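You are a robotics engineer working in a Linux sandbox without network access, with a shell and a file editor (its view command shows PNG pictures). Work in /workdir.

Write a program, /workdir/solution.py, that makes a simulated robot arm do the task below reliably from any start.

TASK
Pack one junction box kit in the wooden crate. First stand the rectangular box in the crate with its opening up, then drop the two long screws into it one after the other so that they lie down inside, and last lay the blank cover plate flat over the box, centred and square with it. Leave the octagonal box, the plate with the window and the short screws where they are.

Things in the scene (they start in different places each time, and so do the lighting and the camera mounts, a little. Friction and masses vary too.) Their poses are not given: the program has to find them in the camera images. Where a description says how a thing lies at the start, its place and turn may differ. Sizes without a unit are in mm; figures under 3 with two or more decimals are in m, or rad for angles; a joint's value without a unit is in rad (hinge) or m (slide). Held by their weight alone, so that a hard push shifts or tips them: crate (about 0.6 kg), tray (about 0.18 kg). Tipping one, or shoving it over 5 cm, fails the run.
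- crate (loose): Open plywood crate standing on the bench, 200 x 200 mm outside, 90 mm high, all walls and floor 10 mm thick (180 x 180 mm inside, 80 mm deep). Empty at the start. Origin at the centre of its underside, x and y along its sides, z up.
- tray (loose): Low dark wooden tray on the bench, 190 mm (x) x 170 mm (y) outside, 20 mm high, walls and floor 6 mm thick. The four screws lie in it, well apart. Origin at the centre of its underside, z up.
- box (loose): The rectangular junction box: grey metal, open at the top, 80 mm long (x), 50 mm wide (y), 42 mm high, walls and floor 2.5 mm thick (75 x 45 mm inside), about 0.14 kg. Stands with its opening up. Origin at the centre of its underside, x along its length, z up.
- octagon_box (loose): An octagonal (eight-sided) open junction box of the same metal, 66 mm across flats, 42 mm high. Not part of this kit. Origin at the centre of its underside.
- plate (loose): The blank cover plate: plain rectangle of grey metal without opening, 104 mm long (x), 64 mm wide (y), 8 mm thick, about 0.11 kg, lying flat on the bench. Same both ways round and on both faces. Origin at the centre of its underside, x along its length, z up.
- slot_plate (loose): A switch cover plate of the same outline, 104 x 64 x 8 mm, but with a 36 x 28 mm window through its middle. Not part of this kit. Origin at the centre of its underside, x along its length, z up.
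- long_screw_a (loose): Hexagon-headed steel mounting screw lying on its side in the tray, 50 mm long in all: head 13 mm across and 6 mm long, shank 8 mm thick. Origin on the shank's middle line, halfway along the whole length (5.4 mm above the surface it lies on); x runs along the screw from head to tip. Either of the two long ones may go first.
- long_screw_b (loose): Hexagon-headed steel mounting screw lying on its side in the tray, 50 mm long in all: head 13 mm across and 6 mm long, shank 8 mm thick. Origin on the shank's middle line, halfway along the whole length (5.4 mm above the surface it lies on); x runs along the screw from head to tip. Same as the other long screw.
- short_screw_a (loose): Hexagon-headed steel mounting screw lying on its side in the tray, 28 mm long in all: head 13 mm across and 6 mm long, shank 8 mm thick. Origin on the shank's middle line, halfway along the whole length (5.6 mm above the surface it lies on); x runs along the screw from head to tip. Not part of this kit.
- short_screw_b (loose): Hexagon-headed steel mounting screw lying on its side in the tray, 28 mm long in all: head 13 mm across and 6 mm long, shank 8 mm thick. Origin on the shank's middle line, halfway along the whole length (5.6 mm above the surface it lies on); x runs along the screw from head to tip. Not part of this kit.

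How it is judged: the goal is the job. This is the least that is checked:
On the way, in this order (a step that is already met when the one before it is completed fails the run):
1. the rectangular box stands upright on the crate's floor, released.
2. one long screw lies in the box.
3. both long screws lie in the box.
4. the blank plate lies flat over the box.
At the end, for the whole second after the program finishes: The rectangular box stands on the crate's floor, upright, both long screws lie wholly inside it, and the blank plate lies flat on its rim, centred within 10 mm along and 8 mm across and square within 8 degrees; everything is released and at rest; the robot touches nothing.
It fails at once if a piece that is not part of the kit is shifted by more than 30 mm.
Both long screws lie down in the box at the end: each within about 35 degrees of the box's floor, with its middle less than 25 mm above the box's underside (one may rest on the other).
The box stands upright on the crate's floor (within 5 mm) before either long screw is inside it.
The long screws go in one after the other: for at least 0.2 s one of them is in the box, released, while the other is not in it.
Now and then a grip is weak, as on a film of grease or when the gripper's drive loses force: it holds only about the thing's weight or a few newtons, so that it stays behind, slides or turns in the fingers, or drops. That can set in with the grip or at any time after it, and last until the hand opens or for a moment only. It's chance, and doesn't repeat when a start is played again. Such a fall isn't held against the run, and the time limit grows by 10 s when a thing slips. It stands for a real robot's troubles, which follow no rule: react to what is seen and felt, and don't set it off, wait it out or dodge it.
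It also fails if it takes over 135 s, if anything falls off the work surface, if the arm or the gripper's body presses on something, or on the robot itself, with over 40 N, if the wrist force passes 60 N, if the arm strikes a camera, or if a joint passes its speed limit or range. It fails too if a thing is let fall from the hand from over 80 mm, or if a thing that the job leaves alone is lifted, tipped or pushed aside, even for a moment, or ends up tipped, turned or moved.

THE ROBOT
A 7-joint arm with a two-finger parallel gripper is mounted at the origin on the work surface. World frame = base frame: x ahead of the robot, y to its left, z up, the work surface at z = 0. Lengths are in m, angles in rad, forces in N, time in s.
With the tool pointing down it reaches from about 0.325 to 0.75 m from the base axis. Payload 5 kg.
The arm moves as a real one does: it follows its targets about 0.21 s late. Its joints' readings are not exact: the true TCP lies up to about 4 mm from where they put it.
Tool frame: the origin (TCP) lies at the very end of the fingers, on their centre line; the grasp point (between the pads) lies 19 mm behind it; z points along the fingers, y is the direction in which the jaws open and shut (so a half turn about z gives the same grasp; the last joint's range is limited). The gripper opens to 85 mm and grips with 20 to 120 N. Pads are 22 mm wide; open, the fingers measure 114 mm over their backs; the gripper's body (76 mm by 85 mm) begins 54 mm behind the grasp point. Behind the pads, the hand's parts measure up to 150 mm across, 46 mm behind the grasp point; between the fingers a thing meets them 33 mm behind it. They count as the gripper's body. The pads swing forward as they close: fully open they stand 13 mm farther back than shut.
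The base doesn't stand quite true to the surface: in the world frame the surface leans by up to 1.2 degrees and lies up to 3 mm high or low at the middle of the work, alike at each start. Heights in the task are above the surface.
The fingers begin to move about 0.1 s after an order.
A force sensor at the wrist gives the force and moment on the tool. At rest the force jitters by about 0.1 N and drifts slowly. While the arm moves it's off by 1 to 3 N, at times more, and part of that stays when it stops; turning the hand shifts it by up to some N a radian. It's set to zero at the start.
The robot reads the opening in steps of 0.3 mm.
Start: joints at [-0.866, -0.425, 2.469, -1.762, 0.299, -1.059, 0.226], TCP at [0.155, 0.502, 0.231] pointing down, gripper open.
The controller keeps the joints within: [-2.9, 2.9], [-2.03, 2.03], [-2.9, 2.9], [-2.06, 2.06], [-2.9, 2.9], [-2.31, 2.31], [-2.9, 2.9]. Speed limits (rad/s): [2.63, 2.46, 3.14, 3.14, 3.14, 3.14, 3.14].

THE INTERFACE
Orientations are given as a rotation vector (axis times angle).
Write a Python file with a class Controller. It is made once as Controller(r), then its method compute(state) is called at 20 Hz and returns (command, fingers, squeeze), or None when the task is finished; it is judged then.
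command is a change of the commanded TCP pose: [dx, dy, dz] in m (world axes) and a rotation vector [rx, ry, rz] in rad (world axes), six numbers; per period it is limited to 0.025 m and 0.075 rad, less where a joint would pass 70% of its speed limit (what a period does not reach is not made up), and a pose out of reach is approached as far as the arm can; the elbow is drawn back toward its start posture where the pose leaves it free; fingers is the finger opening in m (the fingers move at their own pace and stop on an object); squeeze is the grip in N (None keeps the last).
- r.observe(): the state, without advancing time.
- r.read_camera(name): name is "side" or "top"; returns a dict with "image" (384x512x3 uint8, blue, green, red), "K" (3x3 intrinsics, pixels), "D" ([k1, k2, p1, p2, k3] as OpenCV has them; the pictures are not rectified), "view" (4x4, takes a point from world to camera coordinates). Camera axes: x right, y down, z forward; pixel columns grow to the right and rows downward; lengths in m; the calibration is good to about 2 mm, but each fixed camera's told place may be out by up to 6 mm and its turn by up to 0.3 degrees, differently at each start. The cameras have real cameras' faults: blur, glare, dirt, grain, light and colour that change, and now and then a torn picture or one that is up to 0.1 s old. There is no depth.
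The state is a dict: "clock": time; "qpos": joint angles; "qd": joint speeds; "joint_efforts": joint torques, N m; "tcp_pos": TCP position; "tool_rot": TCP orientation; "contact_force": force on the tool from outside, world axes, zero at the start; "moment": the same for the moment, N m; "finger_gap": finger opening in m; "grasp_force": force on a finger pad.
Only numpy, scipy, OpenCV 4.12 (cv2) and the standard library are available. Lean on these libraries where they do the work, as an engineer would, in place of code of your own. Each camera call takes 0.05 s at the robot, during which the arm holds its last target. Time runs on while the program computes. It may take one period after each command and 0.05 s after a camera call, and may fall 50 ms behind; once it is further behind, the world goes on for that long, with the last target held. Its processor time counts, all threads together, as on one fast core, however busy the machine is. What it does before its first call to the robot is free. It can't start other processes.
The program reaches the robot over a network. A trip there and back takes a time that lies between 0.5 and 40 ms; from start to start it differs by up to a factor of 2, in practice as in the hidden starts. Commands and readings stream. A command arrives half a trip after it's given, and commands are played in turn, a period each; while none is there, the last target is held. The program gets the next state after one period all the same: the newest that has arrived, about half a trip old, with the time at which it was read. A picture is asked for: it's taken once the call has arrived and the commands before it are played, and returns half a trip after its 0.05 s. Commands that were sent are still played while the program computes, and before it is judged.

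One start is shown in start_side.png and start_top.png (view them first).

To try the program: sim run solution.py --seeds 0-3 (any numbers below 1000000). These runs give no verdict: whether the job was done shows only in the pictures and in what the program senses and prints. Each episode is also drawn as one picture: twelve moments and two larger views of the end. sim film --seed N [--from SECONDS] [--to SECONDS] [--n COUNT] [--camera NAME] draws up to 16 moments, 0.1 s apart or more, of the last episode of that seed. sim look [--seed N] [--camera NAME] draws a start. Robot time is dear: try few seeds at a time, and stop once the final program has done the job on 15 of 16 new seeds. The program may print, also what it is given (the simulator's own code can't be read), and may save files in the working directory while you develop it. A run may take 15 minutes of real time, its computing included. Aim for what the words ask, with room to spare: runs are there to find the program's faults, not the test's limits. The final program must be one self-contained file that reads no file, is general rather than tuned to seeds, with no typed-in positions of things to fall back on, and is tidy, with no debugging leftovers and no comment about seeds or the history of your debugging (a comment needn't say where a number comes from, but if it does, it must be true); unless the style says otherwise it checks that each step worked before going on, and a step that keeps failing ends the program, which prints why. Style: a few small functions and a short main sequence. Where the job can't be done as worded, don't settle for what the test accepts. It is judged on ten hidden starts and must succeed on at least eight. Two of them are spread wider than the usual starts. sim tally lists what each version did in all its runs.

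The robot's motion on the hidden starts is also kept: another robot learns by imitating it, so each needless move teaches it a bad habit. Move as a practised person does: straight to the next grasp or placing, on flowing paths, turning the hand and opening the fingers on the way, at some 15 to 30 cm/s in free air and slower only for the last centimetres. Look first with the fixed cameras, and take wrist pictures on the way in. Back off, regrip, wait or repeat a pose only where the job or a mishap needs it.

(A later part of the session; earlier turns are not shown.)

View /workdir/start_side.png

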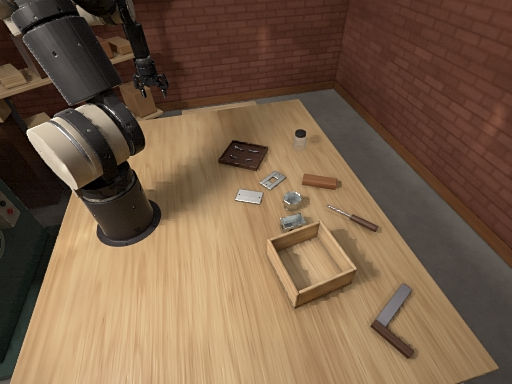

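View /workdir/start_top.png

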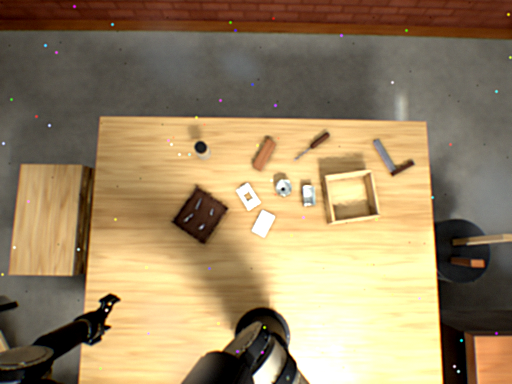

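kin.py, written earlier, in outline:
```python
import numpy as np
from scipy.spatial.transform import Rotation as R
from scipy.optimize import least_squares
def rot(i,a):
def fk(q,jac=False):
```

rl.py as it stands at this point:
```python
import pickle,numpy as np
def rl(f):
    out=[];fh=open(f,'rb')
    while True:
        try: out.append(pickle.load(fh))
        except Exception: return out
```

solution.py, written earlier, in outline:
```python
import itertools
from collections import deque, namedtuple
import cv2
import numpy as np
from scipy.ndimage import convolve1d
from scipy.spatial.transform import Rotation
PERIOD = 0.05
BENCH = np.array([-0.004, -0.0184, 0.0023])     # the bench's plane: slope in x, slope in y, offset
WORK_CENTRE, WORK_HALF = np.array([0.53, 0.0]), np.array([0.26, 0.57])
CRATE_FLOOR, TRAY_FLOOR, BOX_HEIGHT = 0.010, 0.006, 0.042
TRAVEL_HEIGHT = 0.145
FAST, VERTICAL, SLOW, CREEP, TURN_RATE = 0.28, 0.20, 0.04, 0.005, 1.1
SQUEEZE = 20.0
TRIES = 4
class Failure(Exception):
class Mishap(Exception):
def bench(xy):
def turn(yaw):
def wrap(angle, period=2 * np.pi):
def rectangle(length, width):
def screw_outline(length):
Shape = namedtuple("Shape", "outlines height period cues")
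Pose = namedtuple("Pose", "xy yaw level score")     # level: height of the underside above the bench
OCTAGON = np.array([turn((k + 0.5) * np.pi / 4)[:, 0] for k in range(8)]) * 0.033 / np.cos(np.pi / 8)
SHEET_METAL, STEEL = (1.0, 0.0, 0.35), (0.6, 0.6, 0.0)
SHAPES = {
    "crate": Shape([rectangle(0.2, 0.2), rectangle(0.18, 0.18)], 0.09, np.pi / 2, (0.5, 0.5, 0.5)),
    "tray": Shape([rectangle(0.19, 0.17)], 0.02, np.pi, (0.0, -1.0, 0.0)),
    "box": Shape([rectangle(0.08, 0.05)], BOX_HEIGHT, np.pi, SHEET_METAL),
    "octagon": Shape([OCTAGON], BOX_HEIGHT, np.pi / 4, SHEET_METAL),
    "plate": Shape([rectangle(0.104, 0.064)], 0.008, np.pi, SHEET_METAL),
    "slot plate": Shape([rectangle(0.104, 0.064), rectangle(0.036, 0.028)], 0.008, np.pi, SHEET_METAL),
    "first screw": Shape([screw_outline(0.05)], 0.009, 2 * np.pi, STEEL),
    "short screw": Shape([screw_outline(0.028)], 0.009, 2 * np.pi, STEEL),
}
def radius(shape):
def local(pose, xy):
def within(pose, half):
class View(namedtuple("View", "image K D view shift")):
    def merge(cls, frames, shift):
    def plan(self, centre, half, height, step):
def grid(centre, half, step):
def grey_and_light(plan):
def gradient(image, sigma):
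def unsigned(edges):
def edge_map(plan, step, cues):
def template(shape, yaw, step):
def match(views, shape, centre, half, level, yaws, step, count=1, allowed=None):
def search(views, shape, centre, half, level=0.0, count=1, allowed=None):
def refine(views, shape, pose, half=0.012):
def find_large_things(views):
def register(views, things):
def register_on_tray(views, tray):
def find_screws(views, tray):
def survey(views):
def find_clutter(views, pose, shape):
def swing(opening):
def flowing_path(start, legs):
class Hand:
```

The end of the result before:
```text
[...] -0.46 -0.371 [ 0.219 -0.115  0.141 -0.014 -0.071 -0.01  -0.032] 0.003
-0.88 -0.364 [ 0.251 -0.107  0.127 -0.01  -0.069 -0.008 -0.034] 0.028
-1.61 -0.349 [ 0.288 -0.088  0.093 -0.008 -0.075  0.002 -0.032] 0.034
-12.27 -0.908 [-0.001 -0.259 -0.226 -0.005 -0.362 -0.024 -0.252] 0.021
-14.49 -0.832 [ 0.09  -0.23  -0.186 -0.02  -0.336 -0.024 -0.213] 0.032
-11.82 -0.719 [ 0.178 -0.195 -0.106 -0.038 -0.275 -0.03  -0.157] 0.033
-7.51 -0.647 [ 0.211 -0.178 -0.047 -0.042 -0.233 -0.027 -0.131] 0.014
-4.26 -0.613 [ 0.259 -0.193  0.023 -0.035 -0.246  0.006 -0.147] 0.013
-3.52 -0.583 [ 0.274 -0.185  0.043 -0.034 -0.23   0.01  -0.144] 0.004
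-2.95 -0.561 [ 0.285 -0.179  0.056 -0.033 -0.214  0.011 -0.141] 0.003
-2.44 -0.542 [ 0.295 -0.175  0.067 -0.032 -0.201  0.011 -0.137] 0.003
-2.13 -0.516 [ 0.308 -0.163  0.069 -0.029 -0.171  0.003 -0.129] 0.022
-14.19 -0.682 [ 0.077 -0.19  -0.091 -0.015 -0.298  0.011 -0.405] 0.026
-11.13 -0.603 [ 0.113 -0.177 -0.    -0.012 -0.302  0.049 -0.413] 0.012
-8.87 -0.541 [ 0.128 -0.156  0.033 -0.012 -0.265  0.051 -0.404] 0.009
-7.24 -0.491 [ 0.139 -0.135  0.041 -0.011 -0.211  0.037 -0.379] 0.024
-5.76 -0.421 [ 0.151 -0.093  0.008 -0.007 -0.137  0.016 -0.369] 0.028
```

```bash
cd /workdir; cat > model.py <<'E'
from kin import *
from rl import rl
def load():
    L=rl('log.pkl')
    D1=([l[0]['clock'] for l in L],[np.insert(L[i+1][1]-L[i][1],3,[0,0]) for i in range(len(L)-1)],np.array([l[0]['qpos'] for l in L]))
    return D1,logged('logs/r0.pkl')
def logged(f):
    L=[l for l in rl(f) if l[0]=='st' and l[3]][1:]
    return ([l[1]['clock'] for l in L],[l[3][0] for l in L],np.array([l[1]['qpos'] for l in L]))
def err(p,M,a,B):
    E=M@B.T; return np.r_[p-a,(E[2,1]-E[1,2])/2,(E[0,2]-E[2,0])/2,(E[1,0]-E[0,1])/2]
VM=np.array([2.63, 2.46, 3.14, 3.14, 3.14, 3.14, 3.14])*.7*.05
def ik(q,p,M,k=.013,m=.3,kl=1.,lam=.02,W=np.ones(7)):
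    q0=q
    for it in range(3):
        a,B,J=fk(q,True); e=err(p,M,a,B)
        pull=(k*W*(Q0-q)-kl*np.sign(q)*np.maximum(np.abs(q)-LIM+m,0)) if it==0 else np.zeros(7)
        free=np.ones(7,bool); fix=np.zeros(7)
        for _ in range(2):
            Jf=J*free; P=Jf.T@np.linalg.inv(Jf@Jf.T+lam**2*np.eye(6)*(1 if it<9 else 0))
            P0=np.linalg.pinv(Jf)
            dq=P@(e-J@fix)+fix+(pull*free-P0@(Jf@pull))
            over=(np.abs(q+dq)>LIM)&free
            if not over.any(): break
            fix=np.where(over,np.clip(q+dq,-LIM,LIM)-q,fix); free&=~over
        q=np.clip(q+dq,-LIM,LIM)
    return q0+(q-q0)/max(1,np.abs((q-q0)/VM).max())
def run(D,T,**kw):
    t,C,Q=D; q=Q[0]; out=[]
    for ti,c in zip(t,C):
        if ti>T: break
        p,M=fk(q); q=ik(q,p+c[:3],R.from_rotvec(c[3:]).as_matrix()@M,**kw); out.append(q)
    out=np.array(out); t=np.array(t[:len(out)])
    pred=np.mean([[np.interp(t-lag,t,o) for o in out.T] for lag in (.17,.21,.25,.29,.33)],0).T
    return pred-Q[:len(out)]
if __name__=='__main__':
    D1,D2=load()
    for m,kl in ((.3,0),(.3,.1),(.3,.3),(.3,1),(.2,1),(.2,3),(.4,.3),(.5,.3),(.5,.1)):
        print(m,kl,[np.sqrt((run(D,T,m=m,kl=kl)**2).mean()).round(4) for D,T in ((D1,13),(D2,12.5))])
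    print('q2=0 solutions')
    for z in (.145,.2,.25,.3,.35,.4):
        row=[]
        for q1 in (-2.4,-2.0,-1.6,-1.2,-.8,-.4,0):
            def f(x):
                a,B=fk(np.r_[q1,0,x[:5]]); return np.r_[a-[x[5],0,z],B[:2,2],B[1,0]]
            r=least_squares(f,[-q1,-2,0,-1.1,0,.4]); row.append('%.2f/%.2f'%(r.x[5],r.x[1]))
        print(z,row)
E
python3 model.py
```

```text
0.3 0 [np.float64(0.032), np.float64(0.1732)]
0.3 0.1 [np.float64(0.0548), np.float64(0.1502)]
0.3 0.3 [np.float64(0.0652), np.float64(0.1248)]
0.3 1 [np.float64(0.0773), np.float64(0.0502)]
0.2 1 [np.float64(0.0379), np.float64(0.1171)]
0.2 3 [np.float64(0.0529), np.float64(0.0528)]
0.4 0.3 [np.float64(0.1061), np.float64(0.0867)]
0.5 0.3 [np.float64(0.1534), np.float64(0.0599)]
0.5 0.1 [np.float64(0.1228), np.float64(0.1021)]
q2=0 solutions
0.145 ['0.33/-2.47', '0.37/-2.47', '0.38/-2.47', '0.37/-2.47', '0.34/-2.47', '0.29/-2.47', '0.25/-2.47']
0.2 ['0.38/-2.24', '0.41/-2.24', '0.42/-2.24', '0.41/-2.24', '0.38/-2.24', '0.34/-2.24', '0.29/-2.24']
0.25 ['0.41/-2.06', '0.44/-2.06', '0.45/-2.06', '0.44/-2.06', '0.41/-2.06', '0.37/-2.06', '0.32/-2.06']
0.3 ['0.43/-1.90', '0.46/-1.90', '0.47/-1.90', '0.46/-1.90', '0.43/-1.90', '0.39/-1.90', '0.34/-1.90']
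0.35 ['0.44/-1.75', '0.47/-1.75', '0.48/-1.75', '0.47/-1.75', '0.44/-1.75', '0.40/-1.75', '0.36/-1.75']
0.4 ['0.44/-1.60', '0.48/-1.60', '0.49/-1.60', '0.48/-1.60', '0.45/-1.60', '0.41/-1.60', '0.36/-1.60']
```

```bash
cd /workdir; cat > scan.py <<'E'
from model import *
from solution import flowing_path
import itertools, multiprocessing as mp
p0,M0=fk(Q0); y0=np.arctan2(M0[1,0],M0[0,0])
def sim(vias,end,**kw):
    path=flowing_path(np.r_[p0,y0],[(np.array(v,float),.28) for v in vias+[end]]); q=Q0; out=[]
    for g in path:
        q=ik(q,g[:3],R.from_euler('xz',[np.pi,g[3]]).as_matrix(),**kw); out.append(q)
    return np.array(out)
def job(a):
    r,az,z,yaw=a
    res=[]
    for kw in (dict(m=.3,kl=1),dict(m=.25,kl=.5,k=.02)):
        o=sim([[r*np.cos(az),r*np.sin(az),z,yaw]],[.52,0,.145,yaw],**kw); res.append(o[-1])
    return a,len(o),res
if __name__=='__main__':
    G=list(itertools.product((.28,.34,.4),(.6,.3,0,-.3),(.3,.36,.42),(y0,0,-.8)))
    for a,n,res in mp.Pool(4).map(job,G):
        if any(r[1]>0 for r in res): print(np.array(a),n,res[0],res[1][:3])
E
OMP_NUM_THREADS=1 python3 scan.py
```

```text
[0.28 0.6  0.36 0.  ] 65 [-0.289  0.477  0.55  -1.79  -0.298 -0.957  0.384] [-0.526  0.457  0.87 ]
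[0.28 0.6  0.42 0.  ] 70 [-0.453  0.459  0.77  -1.867 -0.384 -0.969  0.488] [-0.656  0.465  1.052]
[0.28 0.3  0.42 0.  ] 72 [-0.476  0.458  0.801 -1.878 -0.395 -0.971  0.502] [-0.705  0.473  1.124]
[0.28 0.   0.42 0.  ] 76 [-0.429  0.461  0.738 -1.857 -0.372 -0.967  0.472] [-2.249 -0.534  2.638]
[ 0.28  0.    0.42 -0.8 ] 76 [-0.546  0.457  0.898 -1.908 -0.429 -0.98   1.347] [-2.145 -0.636  2.417]
[0.34 0.6  0.42 0.  ] 67 [-0.566  0.458  0.925 -1.917 -0.438 -0.983  0.56 ] [-0.729  0.478  1.159]
[0.34 0.3  0.36 0.  ] 65 [-0.539  0.457  0.888 -1.905 -0.425 -0.979  0.543] [-0.71   0.474  1.131]
[0.34 0.3  0.42 0.  ] 70 [-0.576  0.458  0.94  -1.921 -0.443 -0.985  0.567] [-0.777  0.49   1.231]
[0.34 0.   0.42 0.  ] 74 [-0.531  0.457  0.876 -1.902 -0.421 -0.978  0.537] [-2.201 -0.57   2.546]
[ 0.34  0.    0.42 -0.8 ] 74 [-0.669  0.467  1.072 -1.959 -0.488 -1.003  1.431] [-2.175 -0.597  2.489]
[0.4  0.6  0.42 0.  ] 66 [-0.658  0.465  1.056 -1.955 -0.483 -1.     0.623] [-0.791  0.495  1.254]
[0.4  0.3  0.36 0.  ] 64 [-0.673  0.467  1.077 -1.961 -0.49  -1.004  0.634] [-0.801  0.499  1.269]
[0.4   0.3   0.42  1.272] 69 [-0.777  0.49   1.232 -2.001 -0.543 -1.035 -0.56 ] [-0.881  0.536  1.4  ]
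[0.4  0.3  0.42 0.  ] 69 [-0.654  0.465  1.049 -1.953 -0.48  -0.999  0.62 ] [-0.834  0.512  1.322]
[0.4   0.    0.36  1.272] 69 [-0.768  0.488  1.218 -1.998 -0.538 -1.032 -0.567] [-0.86   0.525  1.365]
[0.4  0.   0.36 0.  ] 69 [-0.611  0.46   0.988 -1.936 -0.459 -0.991  0.59 ] [-0.813  0.503  1.287]
[0.4   0.    0.42  1.272] 74 [-0.82   0.506  1.299 -2.017 -0.567 -1.053 -0.524] [-0.899  0.548  1.432]
[0.4  0.   0.42 0.  ] 74 [-0.613  0.461  0.992 -1.937 -0.461 -0.991  0.592] [-0.871  0.53   1.382]
[ 0.4   0.    0.42 -0.8 ] 74 [-0.755  0.484  1.199 -1.993 -0.531 -1.027  1.495] [-2.164 -0.61   2.464]
[ 0.4   -0.3    0.42   1.272] 83 [-0.792  0.495  1.255 -2.007 -0.551 -1.041 -0.548] [-0.883  0.538  1.403]
[ 0.4  -0.3   0.42  0.  ] 83 [-0.757  0.485  1.201 -1.994 -0.532 -1.028  0.696] [-0.85   0.519  1.347]
[ 0.4  -0.3   0.42 -0.8 ] 83 [-0.618  0.461  0.999 -1.939 -0.463 -0.992  1.396] [-0.809  0.501  1.281]
```

```bash
cd /workdir; cat > tail3.py <<'E'

def job(hand, robot):
    def go(*pts):
        for g in flowing_path(hand.goal,[(np.array(p,float),FAST) for p in pts]): yield from hand.step(g)
        yield from hand.wait(.5)
        print(hand.state['clock'],hand.goal.round(3),((hand.state['tcp_pos']-hand.goal[:3])*1000).round(1),hand.state['qpos'].round(2))
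    yield from hand.step(hand.goal)
    yield from go([.34,.14,.41,.2],[.52,0,.145,0])
    yield from go([.48,-.48,.145,-.8],[.48,-.48,.04,-.8])
    yield from hand.wait(1.5); yield from go(hand.goal)
    yield from go([.48,-.48,.145,-.8],[.36,0,.145,1.],[.36,0,.03,1.])
    yield from go([.36,0,.145,1.],[.6,.42,.145,1.5],[.6,.42,.04,1.5])
    yield from go([.6,.42,.145,1.5],[.35,.40,.145,-.8])
    yield from go([.35,-.30,.145,.8],[.35,-.30,.03,.8])
E
cat solution.py tail3.py devtail.py > dev.py; sim run dev.py --seeds 0; mv logs/new_* logs/rt1.pkl
cat > tq.py <<'E'
import sys
from rl import *
np.set_printoptions(precision=2,suppress=True,linewidth=200)
L=[l for l in rl(f'logs/r{sys.argv[1]}.pkl') if l[0]=='st']; t=np.array([l[1]['clock'] for l in L]); G=np.array([l[2] for l in L])
for l in L[::int(sys.argv[2])]:
    st=l[1]; due=np.array([np.interp(st['clock']-np.array([.17,.21,.25,.29,.33]),t,g).mean() for g in G.T])
    print('%.2f'%st['clock'],(due[:3]*1000).round(),((st['tcp_pos']-due[:3])*1000).round(1),st['qpos'],st['contact_force'].round(1))
E
python3 tq.py t1 5
```

```text
seed 0: ran (25.46 s)
  peaks (forces smoothed over 0.04 s; joint_speed as a share of its limit): {'wrist_N': 2.05, 'joint_speed': 0.75}
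  printed:
    3.9 [0.52  0.    0.145 0.   ] [0.9 2.3 1.9] [-2.22 -0.54  2.6  -1.87  0.37 -0.82  0.18]
    7.0 [ 0.48 -0.48  0.04 -0.8 ] [-7.3 77.2 10.8] [-2.9  -1.36  1.94 -1.53  1.31 -1.13 -0.4 ]
    9.55 [ 0.48 -0.48  0.04 -0.8 ] [-9.5 77.2  8.3] [-2.9  -1.36  1.94 -1.53  1.31 -1.13 -0.39]
    13.15 [0.36 0.   0.03 1.  ] [43.1 -1.1 17.2] [-2.22 -2.03  1.24 -2.06  1.81 -2.08 -2.  ]
    16.7 [0.6  0.42 0.04 1.5 ] [2.1 0.8 1.3] [-1.9  -1.43  2.07 -0.87  1.13 -1.3  -1.03]
    20.2 [ 0.35   0.4    0.145 -0.8  ] [0.8 0.4 0.4] [-1.24 -0.89  2.11 -1.76  0.89 -1.04  1.33]
    24.15 [ 0.35 -0.3   0.03  0.8 ] [0.9 1.6 1.5] [-2.87 -1.92  1.4  -1.96  1.83 -1.85 -2.42]
seed 0 drawn, picture: /workdir/pics/film_37_0.png
1 run
0.00 [155. 502. 231.] [0. 0. 0.] [-0.87 -0.43  2.47 -1.76  0.3  -1.06  0.23] [0. 0. 0.]
0.25 [155. 502. 231.] [-0.   0.1 -0. ] [-0.87 -0.43  2.47 -1.76  0.3  -1.06  0.23] [-0.1 -0.1 -0.1]
0.50 [160. 490. 237.] [ 2.8 -2.4 -0.8] [-0.84 -0.39  2.44 -1.8   0.28 -1.06  0.26] [-0.4  0.7 -0.1]
0.75 [184. 444. 259.] [ 5.5 -0.7  2.2] [-0.7  -0.23  2.28 -1.9   0.17 -1.1   0.42] [-0.2 -1.7  1.4]
1.00 [213. 388. 288.] [-16.5  13.5  -7.4] [-0.65  0.08  2.37 -2.   -0.04 -1.21  0.74] [-0.3  0.6 -1.3]
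1.25 [242. 331. 316.] [-6.3 14.8 -7.5] [-0.87  0.27  2.62 -2.03 -0.12 -1.34  0.98] [ 0.8 -0.1  0. ]
1.50 [271. 274. 344.] [ 0.1 10.4 -8.4] [-1.04  0.37  2.76 -2.02 -0.14 -1.47  1.13] [ 1.5  0.6 -0.2]
1.75 [301. 217. 372.] [ 0.3 10.9 -7. ] [-1.16  0.46  2.82 -1.98 -0.14 -1.61  1.23] [ 1.2  0.2 -0.4]
2.00 [330. 162. 394.] [ 0.7 11.4 -7.6] [-1.27  0.52  2.83 -1.93 -0.16 -1.71  1.28] [ 1.4 -1.4  1. ]
2.25 [364. 122. 374.] [ 1.1  9.4 -4.6] [-1.32  0.55  2.74 -1.97 -0.21 -1.69  1.25] [ 1.9 -1.5  1.4]
2.50 [400.  94. 322.] [-3.7 17.1  0.6] [-1.38  0.5   2.6  -2.04 -0.24 -1.51  1.11] [ 1.1 -1.1 -0.5]
2.75 [436.  66. 269.] [-6.9  6.4  3.8] [-1.64  0.13  2.49 -2.06 -0.08 -1.2   0.77] [ 2.5 -0.6 -1.4]
3.00 [472.  38. 216.] [-5.7  3.2  4.7] [-1.87 -0.24  2.43 -2.01  0.16 -0.98  0.43] [ 0.8 -2.9  0.8]
3.25 [505.  12. 167.] [-4.4 -3.9  3.7] [-2.11 -0.46  2.54 -1.93  0.31 -0.86  0.25] [ 2.1 -2.3 -0.1]
3.50 [519.   1. 146.] [-4.  -5.6  1.8] [-2.21 -0.53  2.59 -1.89  0.36 -0.83  0.19] [ 1.8 -1.9 -0.8]
3.75 [520.   0. 145.] [0.7 3.2 3.2] [-2.22 -0.54  2.6  -1.87  0.37 -0.82  0.18] [ 1.6 -1.5 -0.3]
4.00 [520.   0. 145.] [0.7 0.8 0.6] [-2.22 -0.54  2.6  -1.87  0.37 -0.82  0.18] [ 1.1 -1.4 -0.1]
4.25 [520.  -4. 145.] [ 0.5  0.1 -0.4] [-2.23 -0.55  2.59 -1.87  0.38 -0.82  0.17] [ 1.8 -1.5  0.3]
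4.50 [516. -44. 145.] [1.2 0.3 0.3] [-2.3  -0.55  2.58 -1.87  0.39 -0.82  0.15] [ 2.  -1.2 -0.7]
4.75 [ 511. -112.  145.] [1.  1.1 0.4] [-2.43 -0.57  2.57 -1.85  0.4  -0.84  0.12] [ 1.1 -3.2  0.8]
5.00 [ 505. -181.  145.] [0.9 1.3 0.4] [-2.58 -0.6   2.57 -1.8   0.42 -0.86  0.09] [ 2.6 -3.   0. ]
5.25 [ 499. -251.  145.] [0.7 1.1 0.5] [-2.74 -0.65  2.57 -1.71  0.44 -0.9   0.06] [ 1.5 -4.5  0.6]
5.50 [ 493. -321.  145.] [0.4 3.3 3.3] [-2.87 -0.76  2.47 -1.58  0.55 -0.99 -0.04] [ 0.6 -3.5  0.1]
5.75 [ 487. -391.  145.] [-16.2  12.8  -2.1] [-2.9  -1.06  2.09 -1.46  0.93 -1.19 -0.28] [ 0.9 -5.1  1.1]
6.00 [ 482. -454.  139.] [-11.3  62.5  -6.2] [-2.9  -1.15  1.99 -1.46  1.04 -1.21 -0.29] [ 2.1 -2.5  0.8]
6.25 [ 480. -479.   94.] [-4.9 79.6 14.8] [-2.9  -1.21  1.96 -1.51  1.16 -1.16 -0.34] [ 0.4 -3.8  1. ]
6.50 [ 480. -480.   48.] [-14.1  76.6  14. ] [-2.9  -1.33  1.95 -1.53  1.26 -1.13 -0.39] [-0.1 -3.6 -1.1]
6.75 [ 480. -480.   40.] [-8.9 77.  14.1] [-2.9  -1.35  1.95 -1.53  1.29 -1.13 -0.39] [ 1.2 -3.3  0.3]
7.00 [ 480. -480.   40.] [-7.3 77.2 10.8] [-2.9  -1.36  1.94 -1.53  1.31 -1.13 -0.4 ] [ 1.2 -3.1  0.3]
7.25 [ 480. -480.   40.] [-10.8  76.7   6.5] [-2.9  -1.37  1.94 -1.53  1.31 -1.13 -0.4 ] [ 1.2 -3.1 -0.2]
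7.50 [ 480. -480.   40.] [-9.  76.8  8.8] [-2.9  -1.36  1.94 -1.53  1.31 -1.13 -0.4 ] [ 1.4 -3.4  0.2]
7.75 [ 480. -480.   40.] [-9.2 77.3  8.7] [-2.9  -1.36  1.94 -1.53  1.31 -1.13 -0.4 ] [ 1.2 -3.1 -0.1]
8.00 [ 480. -480.   40.] [-9.6 77.4  8.1] [-2.9  -1.37  1.94 -1.53  1.31 -1.13 -0.39] [ 1.3 -3.2  0.1]
8.25 [ 480. -480.   40.] [-9.6 77.4  8.1] [-2.9  -1.37  1.94 -1.53  1.31 -1.13 -0.39] [ 1.4 -3.3  0.3]
8.50 [ 480. -480.   40.] [-9.3 77.5  8.5] [-2.9  -1.36  1.94 -1.53  1.31 -1.13 -0.39] [ 1.4 -3.2  0.1]
8.75 [ 480. -480.   40.] [-9.2 77.5  8.7] [-2.9  -1.36  1.94 -1.53  1.31 -1.13 -0.39] [ 1.2 -3.3  0. ]
9.00 [ 480. -480.   40.] [-9.1 77.2  8.8] [-2.9  -1.36  1.94 -1.53  1.31 -1.13 -0.39] [ 1.1 -3.3  0.1]
9.25 [ 480. -480.   40.] [-9.2 77.2  8.6] [-2.9  -1.36  1.94 -1.53  1.31 -1.13 -0.39] [ 1.1 -3.3  0.3]
9.50 [ 480. -480.   40.] [-9.5 77.2  8.3] [-2.9  -1.36  1.94 -1.53  1.31 -1.13 -0.39] [ 1.1 -3.3  0. ]
9.75 [ 480. -480.   40.] [-9.5 77.2  8.2] [-2.9  -1.36  1.94 -1.53  1.31 -1.13 -0.39] [ 1.2 -3.4 -0.1]
10.00 [ 480. -480.   54.] [-12.3  75.5   7.8] [-2.9  -1.33  1.95 -1.52  1.26 -1.13 -0.37] [ 1.  -2.3 -1.5]
10.25 [ 479. -477.  107.] [-8.1 72.3  9. ] [-2.9  -1.19  1.97 -1.5   1.11 -1.15 -0.31] [-0.2 -2.9  0.4]
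10.50 [ 471. -443.  142.] [-6.3 44.6 12.8] [-2.9  -1.08  1.99 -1.51  1.02 -1.17 -0.4 ] [ 1.9 -4.5  1.7]
10.75 [ 455. -378.  145.] [-7.7 20.3  7.4] [-2.81 -1.01  2.02 -1.63  0.98 -1.13 -0.61] [ 1.3 -4.7  1.1]
11.00 [ 438. -310.  145.] [-3.6 15.8  5. ] [-2.65 -0.92  2.03 -1.8   0.96 -1.05 -0.81] [ 2.  -2.7 -0.6]
11.25 [ 421. -242.  145.] [-1.6 16.7  3.6] [-2.47 -0.82  2.03 -1.96  0.93 -0.97 -0.98] [ 2.1 -0.8  0.2]
11.50 [ 404. -174.  145.] [-1.5 15.1  7.2] [-2.32 -0.93  1.85 -2.05  1.1  -1.1  -1.31] [ 1.6 -0.8 -1.6]
11.75 [ 387. -106.  145.] [ -7.8 -32.1   4.7] [-2.35 -1.37  1.53 -2.06  1.35 -1.52 -1.65] [ 1.5 -2.4 -0.2]
12.00 [370. -41. 143.] [  4.6 -61.8   9.6] [-2.48 -1.76  1.12 -2.06  1.53 -2.04 -1.92] [ 1.5 -1.4  0.1]
12.25 [361.  -4. 111.] [ 19.5 -49.5   8.3] [-2.47 -1.98  0.95 -2.06  1.67 -2.27 -2.03] [ 0.7  1.4 -0.3]
12.50 [360.   0.  53.] [ 34.2 -10.6  27.1] [-2.31 -2.02  1.09 -2.06  1.76 -2.2  -2.02] [ 0.3  1.5 -0.8]
12.75 [360.   0.  31.] [41.5 -0.3 27.8] [-2.24 -2.02  1.19 -2.06  1.8  -2.12 -2.01] [-0.1 -0.2  0.3]
13.00 [360.   0.  30.] [43.1 -1.1 19.4] [-2.22 -2.03  1.23 -2.06  1.81 -2.09 -2.  ] [ 0.7 -0.5 -0. ]
13.25 [360.   0.  30.] [43.1 -0.7 16.5] [-2.21 -2.03  1.24 -2.06  1.81 -2.08 -2.  ] [ 0.5 -0.1  0. ]
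13.50 [360.   0.  34.] [41.3  1.3 16.4] [-2.22 -2.03  1.23 -2.06  1.8  -2.1  -2.01] [ 0.3  0.3 -1. ]
13.75 [360.   0.  74.] [29.1 -1.2 13.2] [-2.3  -2.02  1.06 -2.06  1.74 -2.23 -2.06] [ 0.3  0.5 -0. ]
14.00 [366.  11. 129.] [15.9 -3.5  7. ] [-2.33 -1.93  0.95 -2.04  1.63 -2.28 -2.1 ] [-0.5 -0.3  1.7]
14.25 [393.  58. 145.] [ 8.6 -1.  11.1] [-2.23 -1.88  0.92 -1.96  1.65 -2.28 -1.98] [ 0.5 -0.5  0. ]
14.50 [428. 119. 145.] [ 4.1 -6.2  4.7] [-2.12 -1.87  0.95 -1.84  1.72 -2.23 -1.81] [0.5 0.7 0.5]
14.75 [463. 180. 145.] [ 3.6 -5.8  3. ] [-1.99 -1.79  1.08 -1.7   1.73 -2.09 -1.66] [-0.1 -0.4  0.1]
15.00 [497. 241. 145.] [ 3.2 -3.8  3.8] [-1.89 -1.68  1.22 -1.53  1.69 -1.92 -1.52] [-0.7 -0.6 -0.6]
15.25 [532. 301. 145.] [ 2.8 -3.9  2.2] [-1.86 -1.58  1.37 -1.32  1.62 -1.77 -1.39] [-0.   0.7 -0.4]
15.50 [567. 362. 145.] [ 1.8 -2.4  1.2] [-1.88 -1.49  1.52 -1.06  1.53 -1.66 -1.23] [-0.1 -0.2  0.9]
15.75 [594. 409. 129.] [ 3.5 -4.9  2.3] [-1.93 -1.46  1.67 -0.83  1.42 -1.57 -1.09] [0.9 0.2 0.7]
16.00 [600. 420.  75.] [ 5.1 -2.5  4.4] [-1.93 -1.49  1.81 -0.81  1.35 -1.46 -1.07] [-0.5  0.3  0.6]
16.25 [600. 420.  42.] [ 1.7 -0.6  1.3] [-1.91 -1.49  1.92 -0.84  1.27 -1.37 -1.06] [-0.4 -0.3 -0.5]
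16.50 [600. 420.  40.] [2.2 0.6 1.3] [-1.9  -1.46  2.01 -0.86  1.19 -1.33 -1.04] [-0.4  0.2 -0.1]
16.75 [600. 420.  40.] [1.9 0.8 1.1] [-1.9  -1.42  2.08 -0.87  1.11 -1.29 -1.02] [-0.7  0.3 -0. ]
17.00 [600. 420.  42.] [0.9 1.  1. ] [-1.9  -1.39  2.15 -0.88  1.04 -1.27 -1.  ] [-0.5 -0.1 -0.4]
17.25 [600. 420.  72.] [-0.1  0.5 -0.8] [-1.9  -1.32  2.2  -0.88  0.96 -1.29 -0.96] [-0.8 -0.2 -0.4]
17.50 [595. 420. 127.] [ 2.6  0.8 -1.1] [-1.9  -1.23  2.22 -0.87  0.88 -1.34 -0.88] [0.  0.9 0.5]
17.75 [573. 418. 145.] [3.  0.3 0.6] [-1.84 -1.17  2.22 -0.97  0.86 -1.33 -0.69] [ 0.  -0.  -0.1]
18.00 [543. 415. 145.] [2.7 0.9 1.2] [-1.76 -1.12  2.2  -1.1   0.86 -1.29 -0.45] [-0.3  0.8 -0.6]
18.25 [513. 413. 145.] [2.7 0.8 1.2] [-1.68 -1.09  2.18 -1.23  0.87 -1.24 -0.2 ] [-0.  -1.3 -0.8]
18.50 [483. 411. 145.] [2.6 0.6 0.9] [-1.6  -1.06  2.16 -1.34  0.89 -1.21  0.05] [ 0.8 -1.2 -0.5]
18.75 [454. 408. 145.] [2.6 0.5 0.7] [-1.52 -1.03  2.13 -1.44  0.91 -1.18  0.31] [ 1.8 -1.8  0.9]
19.00 [424. 406. 145.] [2.5 0.4 0.5] [-1.44 -1.01  2.1  -1.53  0.93 -1.15  0.57] [ 1.4 -3.1 -0.3]
19.25 [394. 404. 145.] [2.5 0.3 0.4] [-1.36 -1.    2.06 -1.62  0.95 -1.13  0.83] [ 0.1 -2.6  0.1]
19.50 [365. 401. 145.] [2.8 0.5 0.2] [-1.29 -0.98  2.03 -1.7   0.97 -1.12  1.08] [ 1.4 -2.8  0. ]
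19.75 [351. 400. 145.] [2.5 1.1 0.2] [-1.25 -0.96  2.04 -1.74  0.96 -1.09  1.23] [ 0.7 -3.4  0.1]
20.00 [350. 400. 145.] [1.1 0.7 0.4] [-1.24 -0.92  2.07 -1.75  0.93 -1.06  1.29] [ 1.4 -3.1  0. ]
20.25 [350. 400. 145.] [0.8 0.3 0.2] [-1.25 -0.89  2.11 -1.76  0.88 -1.03  1.33] [ 1.2 -3.1 -0. ]
20.50 [350. 398. 145.] [ 0.9 -1.1 -0.4] [-1.25 -0.85  2.15 -1.77  0.84 -1.01  1.36] [ 1.  -2.9 -0.2]
20.75 [350. 368. 145.] [ 1.7 -2.8 -0.8] [-1.25 -0.78  2.18 -1.86  0.79 -0.94  1.28] [ 0.1 -2.6 -1.3]
21.00 [350. 302. 145.] [-2.2  5.4  1.6] [-1.25 -0.68  2.16 -2.01  0.77 -0.87  1.05] [ 0.2 -4.2 -0.3]
21.25 [350. 232. 145.] [-7.9 22.8  2.8] [-1.28 -0.87  1.92 -2.06  1.02 -1.04  0.59] [ 2.9 -2.7  0.4]
21.50 [350. 162. 145.] [-7.5 41.6  2.3] [-1.43 -1.3   1.6  -2.06  1.3  -1.44  0.13] [ 1.4 -2.5 -0.8]
21.75 [350.  92. 145.] [ 0.9 65.3  8.9] [-1.74 -1.71  1.19 -2.06  1.49 -1.96 -0.31] [ 1.6 -0.2  0.4]
22.00 [350.  22. 145.] [10.9 49.2  3.4] [-2.12 -1.91  0.93 -2.06  1.55 -2.26 -0.82] [ 1.2 -1.4  0.4]
22.25 [350. -48. 145.] [17.2 41.  12.2] [-2.38 -1.89  0.91 -2.06  1.55 -2.3  -1.33] [ 0.8 -1.6  0.9]
22.50 [ 350. -118.  145.] [ 9.3 23.1  7.6] [-2.61 -1.89  0.92 -2.06  1.57 -2.29 -1.75] [ 0.5 -1.4  0.6]
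22.75 [ 350. -188.  145.] [ 3.3 16.7  3.6] [-2.77 -1.88  0.97 -2.01  1.61 -2.23 -2.05] [ 0.6 -0.2  0.9]
23.00 [ 350. -256.  143.] [-0.1 13.3  2.1] [-2.87 -1.8   1.1  -1.94  1.62 -2.09 -2.26] [-0.6 -0.9  0. ]
23.25 [ 350. -296.  113.] [ 6.  15.8  6.7] [-2.88 -1.76  1.25 -1.93  1.66 -1.94 -2.38] [ 0.9 -0.7  1.3]
23.50 [ 350. -300.   54.] [-0.3  4.8  6.1] [-2.88 -1.87  1.35 -1.95  1.77 -1.88 -2.41] [ 0.4  0.8 -1.4]
23.75 [ 350. -300.   31.] [-1.5  2.1  4.6] [-2.87 -1.91  1.39 -1.96  1.82 -1.86 -2.42] [ 0.4  0.  -0.2]
24.00 [ 350. -300.   30.] [2.2 2.1 3.5] [-2.87 -1.91  1.39 -1.96  1.83 -1.85 -2.42] [ 0.6 -0.3 -0.1]
```

```bash
cd /workdir; cat > a.py <<'E'
from model import *
import itertools
D1,D2=load(); D3=logged('logs/rt1.pkl')
rows=[]
for k,D in enumerate((D1,D2,D3)):
    t,C,Q=D; t=np.array(t)
    for i in range(6,len(t)-6):
        if (np.abs(Q[i-3:i+4])>LIM-.015).any() or abs(t[i+2]-t[i-2]-.2)>.01: continue
        n=np.linalg.svd(fk(Q[i],True)[2])[2][-1]; n*=np.sign(n[2])
        rows.append((t[i]+100*k,n,(Q[i+2]-Q[i-2])/4,Q[i]))
T,N,dQ,Q=map(np.array,zip(*rows))
y=(N*dQ).sum(1)
for i in range(0,len(y)):
    if (200<T[i]<204.5 and i%2==0) or (T[i]>210 and i%5==0) or (100<T[i]<102.5 and i%2==0): print('%.2f rate %6.1f pull %6.3f |dq| %.3f'%(T[i],y[i]*1000,N[i]@(Q0-Q[i]),np.linalg.norm(dQ[i])),N[i].round(2),Q[i].round(2),(dQ[i]*1000).round())
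np.savez('null.npz',T=T,N=N,dQ=dQ,Q=Q,y=y)
r=run(D3,4,m=.3,kl=1); print(r[::5]+D3[2][:len(r):5])
E
python3 a.py
```

```text
101.78 rate   -0.1 pull -0.000 |dq| 0.008 [-0.34  0.24  0.66 -0.01 -0.42  0.03  0.47] [-0.87 -0.42  2.47 -1.77  0.3  -1.06  0.22] [ 0.  3. -1. -6. -2.  3. -2.]
101.88 rate   -0.2 pull  0.000 |dq| 0.018 [-0.34  0.24  0.66 -0.01 -0.41  0.03  0.47] [-0.87 -0.41  2.47 -1.79  0.29 -1.05  0.22] [  0.   8.  -3. -14.  -4.   6.  -4.]
101.97 rate   -0.2 pull  0.001 |dq| 0.028 [-0.34  0.24  0.66 -0.01 -0.41  0.02  0.47] [-0.87 -0.39  2.46 -1.82  0.28 -1.03  0.21] [  0.  13.  -5. -21.  -6.   9.  -6.]
102.08 rate   -0.3 pull  0.002 |dq| 0.036 [-0.35  0.24  0.66 -0.02 -0.39  0.02  0.48] [-0.87 -0.36  2.44 -1.87  0.27 -1.01  0.19] [ -0.  18.  -7. -26.  -8.  11.  -8.]
102.17 rate   -1.3 pull  0.004 |dq| 0.040 [-0.36  0.24  0.67 -0.02 -0.38  0.01  0.48] [-0.87 -0.32  2.43 -1.92  0.25 -0.99  0.18] [ -1.  20.  -9. -27. -10.  12. -10.]
102.28 rate  -17.4 pull  0.011 |dq| 0.043 [-0.37  0.23  0.67 -0.02 -0.36  0.    0.48] [-0.87 -0.28  2.41 -1.98  0.23 -0.96  0.15] [  0.  17. -18. -25.  -3.  11. -22.]
200.35 rate    0.3 pull -0.001 |dq| 0.011 [-0.34  0.24  0.66 -0.01 -0.42  0.03  0.47] [-0.86 -0.42  2.47 -1.77  0.3  -1.06  0.23] [ 3.  4. -5. -5. -2. -0.  5.]
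200.45 rate    0.3 pull -0.002 |dq| 0.026 [-0.33  0.25  0.66 -0.01 -0.41  0.03  0.47] [-0.85 -0.41  2.45 -1.78  0.29 -1.06  0.25] [  9.  12. -12. -11.  -6.  -2.  12.]
200.55 rate    0.8 pull -0.003 |dq| 0.048 [-0.34  0.26  0.66 -0.02 -0.4   0.02  0.47] [-0.83 -0.37  2.42 -1.81  0.27 -1.07  0.28] [ 18.  23. -22. -18. -13.  -4.  21.]
200.65 rate    3.0 pull -0.005 |dq| 0.076 [-0.34  0.27  0.67 -0.02 -0.38  0.01  0.47] [-0.78 -0.32  2.36 -1.85  0.24 -1.08  0.33] [ 31.  37. -33. -23. -25.  -8.  34.]
200.75 rate   21.1 pull -0.011 |dq| 0.095 [-0.34  0.28  0.68 -0.03 -0.35 -0.02  0.47] [-0.7  -0.23  2.28 -1.9   0.17 -1.1   0.42] [ 35.  50. -27. -23. -37. -13.  50.]
200.85 rate   41.4 pull  0.058 |dq| 0.106 [-0.47  0.17  0.76 -0.   -0.2  -0.03  0.36] [-0.64 -0.11  2.26 -1.95  0.09 -1.13  0.53] [ 18.  61.   8. -20. -45. -21.  65.]
200.95 rate    7.9 pull  0.464 |dq| 0.114 [-0.66 -0.22  0.68  0.09  0.18  0.06 -0.06] [-0.63  0.02  2.32 -1.98 -0.   -1.18  0.68] [-11.  63.  42. -15. -39. -27.  68.]
201.05 rate   -3.5 pull  0.706 |dq| 0.106 [-0.62 -0.41  0.46  0.11  0.33  0.16 -0.29] [-0.68  0.14  2.42 -2.01 -0.07 -1.24  0.8 ] [-35.  51.  53.  -9. -24. -27.  56.]
201.15 rate    6.5 pull  0.758 |dq| 0.092 [-0.61 -0.45  0.39  0.11  0.33  0.21 -0.33] [-0.77  0.22  2.53 -2.02 -0.1  -1.29  0.9 ] [-46.  33.  48.  -4. -13. -26.  45.]
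201.25 rate   10.9 pull  0.742 |dq| 0.079 [-0.61 -0.45  0.37  0.11  0.31  0.23 -0.34] [-0.87  0.27  2.62 -2.03 -0.12 -1.34  0.98] [-44.  23.  41.  -2.  -7. -26.  37.]
201.35 rate    7.3 pull  0.720 |dq| 0.067 [-0.62 -0.45  0.36  0.11  0.29  0.25 -0.35] [-0.95  0.31  2.69 -2.03 -0.13 -1.39  1.05] [-37.  20.  32.   1.  -4. -26.  31.]
201.45 rate    0.7 pull  0.730 |dq| 0.057 [-0.63 -0.45  0.34  0.11  0.27  0.27 -0.36] [-1.02  0.35  2.74 -2.02 -0.13 -1.45  1.11] [-30.  20.  23.   3.  -2. -27.  26.]
201.55 rate   -4.0 pull  0.766 |dq| 0.050 [-0.63 -0.46  0.31  0.11  0.26  0.29 -0.38] [-1.07  0.39  2.78 -2.01 -0.14 -1.5   1.15] [-26.  20.  15.   6.  -2. -27.  22.]
201.65 rate   -5.8 pull  0.813 |dq| 0.046 [-0.62 -0.46  0.27  0.1   0.25  0.31 -0.39] [-1.12  0.43  2.81 -2.   -0.14 -1.55  1.19] [-23.  18.  10.   9.  -2. -26.  19.]
201.75 rate   -5.4 pull  0.859 |dq| 0.042 [-0.62 -0.47  0.24  0.09  0.24  0.33 -0.41] [-1.16  0.46  2.82 -1.98 -0.14 -1.61  1.23] [-23.  15.   6.  10.  -2. -25.  15.]
201.85 rate   -3.4 pull  0.899 |dq| 0.036 [-0.62 -0.47  0.21  0.08  0.23  0.34 -0.42] [-1.21  0.49  2.83 -1.96 -0.15 -1.65  1.25] [-22.  12.   2.  10.  -3. -22.  11.]
201.95 rate   -1.2 pull  0.932 |dq| 0.028 [-0.61 -0.47  0.18  0.08  0.22  0.35 -0.44] [-1.25  0.51  2.83 -1.94 -0.15 -1.69  1.27] [-19.   9.  -3.   6.  -5. -14.   5.]
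202.05 rate   -0.3 pull  0.967 |dq| 0.021 [-0.6  -0.48  0.16  0.07  0.22  0.36 -0.44] [-1.28  0.53  2.82 -1.93 -0.17 -1.71  1.28] [-14.   7. -11.  -1.  -8.  -5.  -0.]
202.15 rate    0.5 pull  1.013 |dq| 0.027 [-0.58 -0.49  0.13  0.07  0.23  0.38 -0.45] [-1.31  0.54  2.79 -1.94 -0.19 -1.71  1.27] [ -8.   6. -19.  -9. -11.   5.  -6.]
202.25 rate    5.3 pull  1.066 |dq| 0.038 [-0.56 -0.51  0.1   0.06  0.23  0.4  -0.45] [-1.32  0.55  2.74 -1.97 -0.21 -1.69  1.25] [ -4.   4. -25. -15. -13.  16. -12.]
202.35 rate   24.6 pull  1.107 |dq| 0.053 [-0.52 -0.53  0.08  0.06  0.25  0.42 -0.45] [-1.32  0.56  2.69 -2.   -0.24 -1.65  1.22] [ -8.  -4. -30. -16.  -9.  30. -24.]
203.10 rate   -9.6 pull -0.509 |dq| 0.093 [-0.36  0.23  0.65 -0.01 -0.39 -0.    0.49] [-1.98 -0.35  2.48 -1.97  0.23 -0.92  0.34] [-52. -47.  21.  16.  32.  24. -38.]
203.20 rate   -5.8 pull -0.467 |dq| 0.072 [-0.33  0.24  0.61 -0.02 -0.44  0.02  0.51] [-2.07 -0.43  2.52 -1.94  0.29 -0.88  0.28] [-43. -35.  19.  15.  23.  17. -27.]
203.30 rate   -3.5 pull -0.442 |dq| 0.049 [-0.31  0.23  0.59 -0.03 -0.47  0.04  0.52] [-2.15 -0.48  2.55 -1.91  0.32 -0.85  0.23] [-30. -23.  14.  12.  15.  11. -17.]
203.40 rate   -2.4 pull -0.427 |dq| 0.028 [-0.31  0.23  0.58 -0.03 -0.49  0.05  0.52] [-2.19 -0.52  2.58 -1.9   0.35 -0.84  0.21] [-16. -13.   8.   7.   9.   6. -10.]
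203.50 rate   -1.9 pull -0.419 |dq| 0.012 [-0.3   0.23  0.58 -0.03 -0.49  0.05  0.52] [-2.21 -0.53  2.59 -1.89  0.36 -0.83  0.19] [-6. -4.  4.  4.  5.  3. -5.]
203.60 rate   -1.2 pull -0.418 |dq| 0.005 [-0.3   0.22  0.58 -0.03 -0.5   0.06  0.52] [-2.22 -0.54  2.59 -1.88  0.37 -0.82  0.19] [-1. -0.  2.  3.  3.  1. -2.]
203.70 rate   -0.9 pull -0.418 |dq| 0.003 [-0.3   0.22  0.58 -0.03 -0.5   0.06  0.52] [-2.22 -0.54  2.59 -1.87  0.37 -0.82  0.18] [-0. -0.  1.  2.  2.  0. -1.]
203.80 rate   -0.8 pull -0.417 |dq| 0.002 [-0.3   0.22  0.58 -0.03 -0.5   0.06  0.52] [-2.22 -0.54  2.6  -1.87  0.37 -0.82  0.18] [-1. -1.  0.  1.  1.  0. -1.]
203.90 rate   -0.7 pull -0.413 |dq| 0.003 [-0.3   0.22  0.58 -0.03 -0.5   0.06  0.52] [-2.22 -0.54  2.6  -1.87  0.37 -0.82  0.18] [-1. -2.  0.  1.  1.  0. -1.]
204.00 rate   -0.7 pull -0.409 |dq| 0.002 [-0.3   0.22  0.58 -0.03 -0.5   0.06  0.52] [-2.22 -0.54  2.6  -1.87  0.37 -0.82  0.18] [-1. -2.  0.  0.  1.  0. -1.]
204.10 rate   -0.6 pull -0.406 |dq| 0.002 [-0.3   0.22  0.58 -0.03 -0.5   0.06  0.52] [-2.22 -0.55  2.6  -1.87  0.38 -0.82  0.18] [-1. -1. -0.  0.  1. -0. -1.]
204.20 rate   -0.8 pull -0.404 |dq| 0.004 [-0.3   0.23  0.58 -0.03 -0.5   0.06  0.52] [-2.23 -0.55  2.6  -1.87  0.38 -0.82  0.17] [-3. -0. -1.  0.  1. -0. -1.]
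204.30 rate   -0.9 pull -0.401 |dq| 0.009 [-0.3   0.23  0.57 -0.03 -0.5   0.06  0.52] [-2.24 -0.55  2.59 -1.87  0.38 -0.82  0.17] [-8. -0. -2. -0.  1. -0. -3.]
204.40 rate   -0.5 pull -0.396 |dq| 0.016 [-0.3   0.23  0.57 -0.03 -0.5   0.07  0.52] [-2.26 -0.55  2.59 -1.87  0.38 -0.82  0.16] [-15.  -0.  -3.  -1.   2.  -0.  -4.]
210.75 rate    0.4 pull  1.176 |dq| 0.064 [-0.01  0.42  0.49 -0.08 -0.53  0.37  0.4 ] [-2.81 -1.01  2.02 -1.63  0.98 -1.13 -0.61] [ 26.  15.   3. -31.  -5.  13. -44.]
211.00 rate    5.9 pull  1.195 |dq| 0.067 [-0.01  0.44  0.45 -0.08 -0.51  0.37  0.45] [-2.65 -0.92  2.03 -1.8   0.96 -1.05 -0.81] [ 35.  20.   2. -34.  -7.  18. -36.]
211.25 rate  -16.9 pull  1.247 |dq| 0.066 [ 0.01  0.45  0.41 -0.09 -0.49  0.36  0.5 ] [-2.47 -0.82  2.03 -1.96  0.93 -0.97 -0.98] [ 39.  12.  -9. -28.   5.   7. -42.]
214.30 rate    2.1 pull  2.764 |dq| 0.050 [ 0.38  0.28  0.57 -0.11 -0.29  0.59 -0.07] [-2.21 -1.88  0.92 -1.94  1.66 -2.28 -1.95] [23. -0.  1. 22. 16.  4. 35.]
214.55 rate   29.7 pull  2.657 |dq| 0.060 [ 0.35  0.29  0.58 -0.1  -0.36  0.56 -0.1 ] [-2.09 -1.86  0.97 -1.81  1.73 -2.21 -1.77] [26. 11. 20. 27.  6. 25. 32.]
214.80 rate   46.9 pull  2.549 |dq| 0.069 [ 0.3   0.33  0.57 -0.09 -0.41  0.55 -0.07] [-1.96 -1.77  1.1  -1.67  1.73 -2.05 -1.63] [22. 22. 29. 32. -6. 34. 27.]
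215.05 rate   44.4 pull  2.432 |dq| 0.069 [ 0.25  0.35  0.57 -0.08 -0.46  0.52 -0.02] [-1.88 -1.66  1.25 -1.49  1.68 -1.89 -1.5 ] [ 10.  21.  29.  39. -12.  31.  27.]
215.30 rate   40.7 pull  2.301 |dq| 0.074 [ 0.19  0.34  0.59 -0.09 -0.52  0.46  0.03] [-1.86 -1.56  1.4  -1.27  1.61 -1.75 -1.36] [ -1.  18.  29.  49. -18.  25.  30.]
215.55 rate   36.9 pull  2.132 |dq| 0.077 [ 0.14  0.3   0.62 -0.1  -0.59  0.37  0.06] [-1.89 -1.48  1.55 -1.    1.51 -1.65 -1.19] [-11.  11.  31.  55. -21.  18.  31.]
215.80 rate   33.7 pull  1.938 |dq| 0.044 [ 0.11  0.26  0.64 -0.11 -0.63  0.29  0.08] [-1.94 -1.46  1.7  -0.81  1.41 -1.55 -1.08] [ -3.  -3.  29.  14. -17.  22.  10.]
216.05 rate   30.1 pull  1.774 |dq| 0.036 [ 0.07  0.27  0.64 -0.1  -0.64  0.29  0.11] [-1.92 -1.49  1.83 -0.81  1.33 -1.44 -1.07] [  5.  -5.  24.  -7. -14.  20.   1.]
216.30 rate   27.7 pull  1.637 |dq| 0.028 [ 0.04  0.28  0.63 -0.09 -0.64  0.28  0.15] [-1.91 -1.49  1.94 -0.84  1.26 -1.36 -1.06] [  2.   6.  18.  -4. -16.  11.   3.]
216.55 rate   25.3 pull  1.512 |dq| 0.025 [ 0.01  0.28  0.63 -0.08 -0.64  0.27  0.18] [-1.9  -1.45  2.02 -0.86  1.17 -1.32 -1.04] [  1.   7.  16.  -3. -16.   7.   4.]
216.80 rate   23.3 pull  1.395 |dq| 0.023 [-0.01  0.28  0.62 -0.08 -0.65  0.26  0.2 ] [-1.9  -1.41  2.1  -0.87  1.1  -1.28 -1.02] [  0.   7.  15.  -2. -15.   6.   4.]
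217.05 rate   21.1 pull  1.283 |dq| 0.022 [-0.03  0.28  0.62 -0.07 -0.65  0.24  0.23] [-1.9  -1.38  2.17 -0.88  1.02 -1.26 -0.99] [ -0.  10.  11.  -1. -16.  -0.   6.]
217.30 rate   19.2 pull  1.185 |dq| 0.031 [-0.04  0.27  0.63 -0.08 -0.65  0.22  0.24] [-1.9  -1.31  2.21 -0.87  0.94 -1.3  -0.95] [ -1.  18.   5.   4. -17. -12.  13.]
217.55 rate   18.0 pull  1.096 |dq| 0.039 [-0.04  0.28  0.63 -0.08 -0.64  0.21  0.25] [-1.89 -1.22  2.22 -0.88  0.87 -1.34 -0.85] [  8.  15.   1. -13.  -8.  -2.  32.]
217.80 rate   17.3 pull  1.031 |dq| 0.057 [-0.06  0.3   0.62 -0.07 -0.62  0.22  0.29] [-1.83 -1.16  2.22 -0.99  0.86 -1.32 -0.64] [ 17.   9.  -3. -27.  -0.   8.  46.]
218.05 rate   17.6 pull  0.966 |dq| 0.060 [-0.07  0.32  0.6  -0.07 -0.6   0.25  0.32] [-1.74 -1.12  2.2  -1.13  0.86 -1.28 -0.4 ] [ 16.   8.  -4. -26.   2.   9.  50.]
218.30 rate   17.8 pull  0.893 |dq| 0.059 [-0.07  0.34  0.58 -0.07 -0.59  0.27  0.35] [-1.66 -1.08  2.18 -1.25  0.87 -1.24 -0.15] [ 16.   7.  -5. -23.   3.   8.  51.]
218.55 rate   18.0 pull  0.813 |dq| 0.059 [-0.06  0.36  0.56 -0.07 -0.57  0.29  0.37] [-1.58 -1.05  2.15 -1.36  0.89 -1.2   0.1 ] [ 16.   5.  -6. -21.   4.   6.  51.]
218.80 rate   18.2 pull  0.727 |dq| 0.059 [-0.06  0.38  0.54 -0.07 -0.55  0.32  0.39] [-1.5  -1.03  2.12 -1.46  0.91 -1.17  0.36] [ 16.   4.  -6. -19.   4.   5.  52.]
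219.05 rate   18.5 pull  0.635 |dq| 0.058 [-0.04  0.4   0.52 -0.07 -0.54  0.34  0.4 ] [-1.43 -1.01  2.09 -1.55  0.93 -1.15  0.62] [ 16.   3.  -6. -18.   5.   4.  52.]
219.30 rate   18.7 pull  0.538 |dq| 0.058 [-0.03  0.42  0.5  -0.08 -0.52  0.36  0.41] [-1.35 -0.99  2.06 -1.64  0.96 -1.13  0.89] [ 16.   2.  -7. -16.   5.   3.  52.]
219.55 rate   18.3 pull  0.436 |dq| 0.041 [-0.01  0.43  0.48 -0.08 -0.51  0.37  0.42] [-1.27 -0.98  2.03 -1.71  0.98 -1.11  1.12] [ 11.   4.  -2. -11.   1.   4.  37.]
219.80 rate   18.7 pull  0.324 |dq| 0.020 [-0.02  0.43  0.47 -0.08 -0.51  0.37  0.44] [-1.24 -0.95  2.04 -1.74  0.96 -1.09  1.25] [ 2.  7.  6. -4. -7.  6. 15.]
220.05 rate   17.2 pull  0.208 |dq| 0.017 [-0.03  0.42  0.47 -0.08 -0.52  0.34  0.45] [-1.24 -0.91  2.08 -1.75  0.92 -1.06  1.3 ] [-0.  7.  8. -2. -8.  6.  9.]
220.30 rate   15.6 pull  0.103 |dq| 0.016 [-0.05  0.41  0.48 -0.08 -0.52  0.32  0.47] [-1.25 -0.88  2.12 -1.76  0.88 -1.03  1.34] [-1.  6.  7. -2. -8.  5.  7.]
220.55 rate   12.8 pull  0.003 |dq| 0.023 [-0.06  0.4   0.47 -0.08 -0.53  0.3   0.49] [-1.25 -0.85  2.16 -1.78  0.83 -1.    1.36] [ -0.  11.   6. -12.  -9.  10.  -7.]
220.80 rate    3.6 pull -0.096 |dq| 0.055 [-0.07  0.39  0.45 -0.09 -0.52  0.28  0.53] [-1.25 -0.76  2.18 -1.89  0.78 -0.92  1.25] [  0.  22.   2. -30. -10.  17. -35.]
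222.85 rate   24.0 pull  2.968 |dq| 0.064 [ 0.37  0.33  0.56 -0.11 -0.25  0.61 -0.01] [-2.82 -1.86  1.01 -1.99  1.62 -2.19 -2.14] [-21.  13.  23.  14.   3.  27. -45.]
223.10 rate   37.0 pull  2.816 |dq| 0.053 [ 0.31  0.39  0.54 -0.09 -0.28  0.61  0.01] [-2.88 -1.77  1.17 -1.93  1.62 -2.02 -2.32] [ -4.  12.  32.   5.   6.  31. -25.]
223.35 rate    4.6 pull  2.578 |dq| 0.040 [ 0.26  0.43  0.53 -0.07 -0.29  0.62 -0.03] [-2.88 -1.8   1.29 -1.93  1.7  -1.91 -2.4 ] [  0. -21.  21.  -5.  22.  13.  -8.]
223.60 rate    0.4 pull  2.394 |dq| 0.020 [ 0.22  0.44  0.54 -0.05 -0.28  0.61 -0.08] [-2.88 -1.9   1.37 -1.96  1.8  -1.87 -2.42] [  2. -11.   9.  -3.  12.   5.  -2.]
[[-0.866 -0.425  2.469 -1.763  0.299 -1.059  0.226]
 [-0.865 -0.424  2.468 -1.764  0.298 -1.059  0.227]
 [-0.828 -0.372  2.421 -1.808  0.277 -1.065  0.272]
 [-0.633 -0.172  2.208 -1.931  0.151 -1.107  0.442]
 [-0.362 -0.17   1.735 -1.958  0.184 -1.165  0.361]
 [-0.386 -0.3    1.461 -1.936  0.31  -1.249  0.208]
 [-0.468 -0.366  1.297 -1.905  0.349 -1.343  0.144]
 [-0.575 -0.381  1.19  -1.849  0.345 -1.436  0.126]
 [-0.691 -0.357  1.144 -1.802  0.314 -1.486  0.137]
 [-0.793 -0.29   1.207 -1.854  0.264 -1.391  0.165]
 [-0.892 -0.173  1.346 -1.95   0.166 -1.229  0.252]
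 [-0.956  0.023  1.48  -2.036 -0.052 -1.105  0.456]
 [-0.84   0.263  1.359 -2.054 -0.324 -1.05   0.627]
 [-0.715  0.421  1.156 -2.004 -0.477 -1.004  0.658]
 [-0.626  0.459  1.013 -1.956 -0.481 -0.974  0.613]
 [-0.554  0.458  0.915 -1.923 -0.448 -0.962  0.568]]
```

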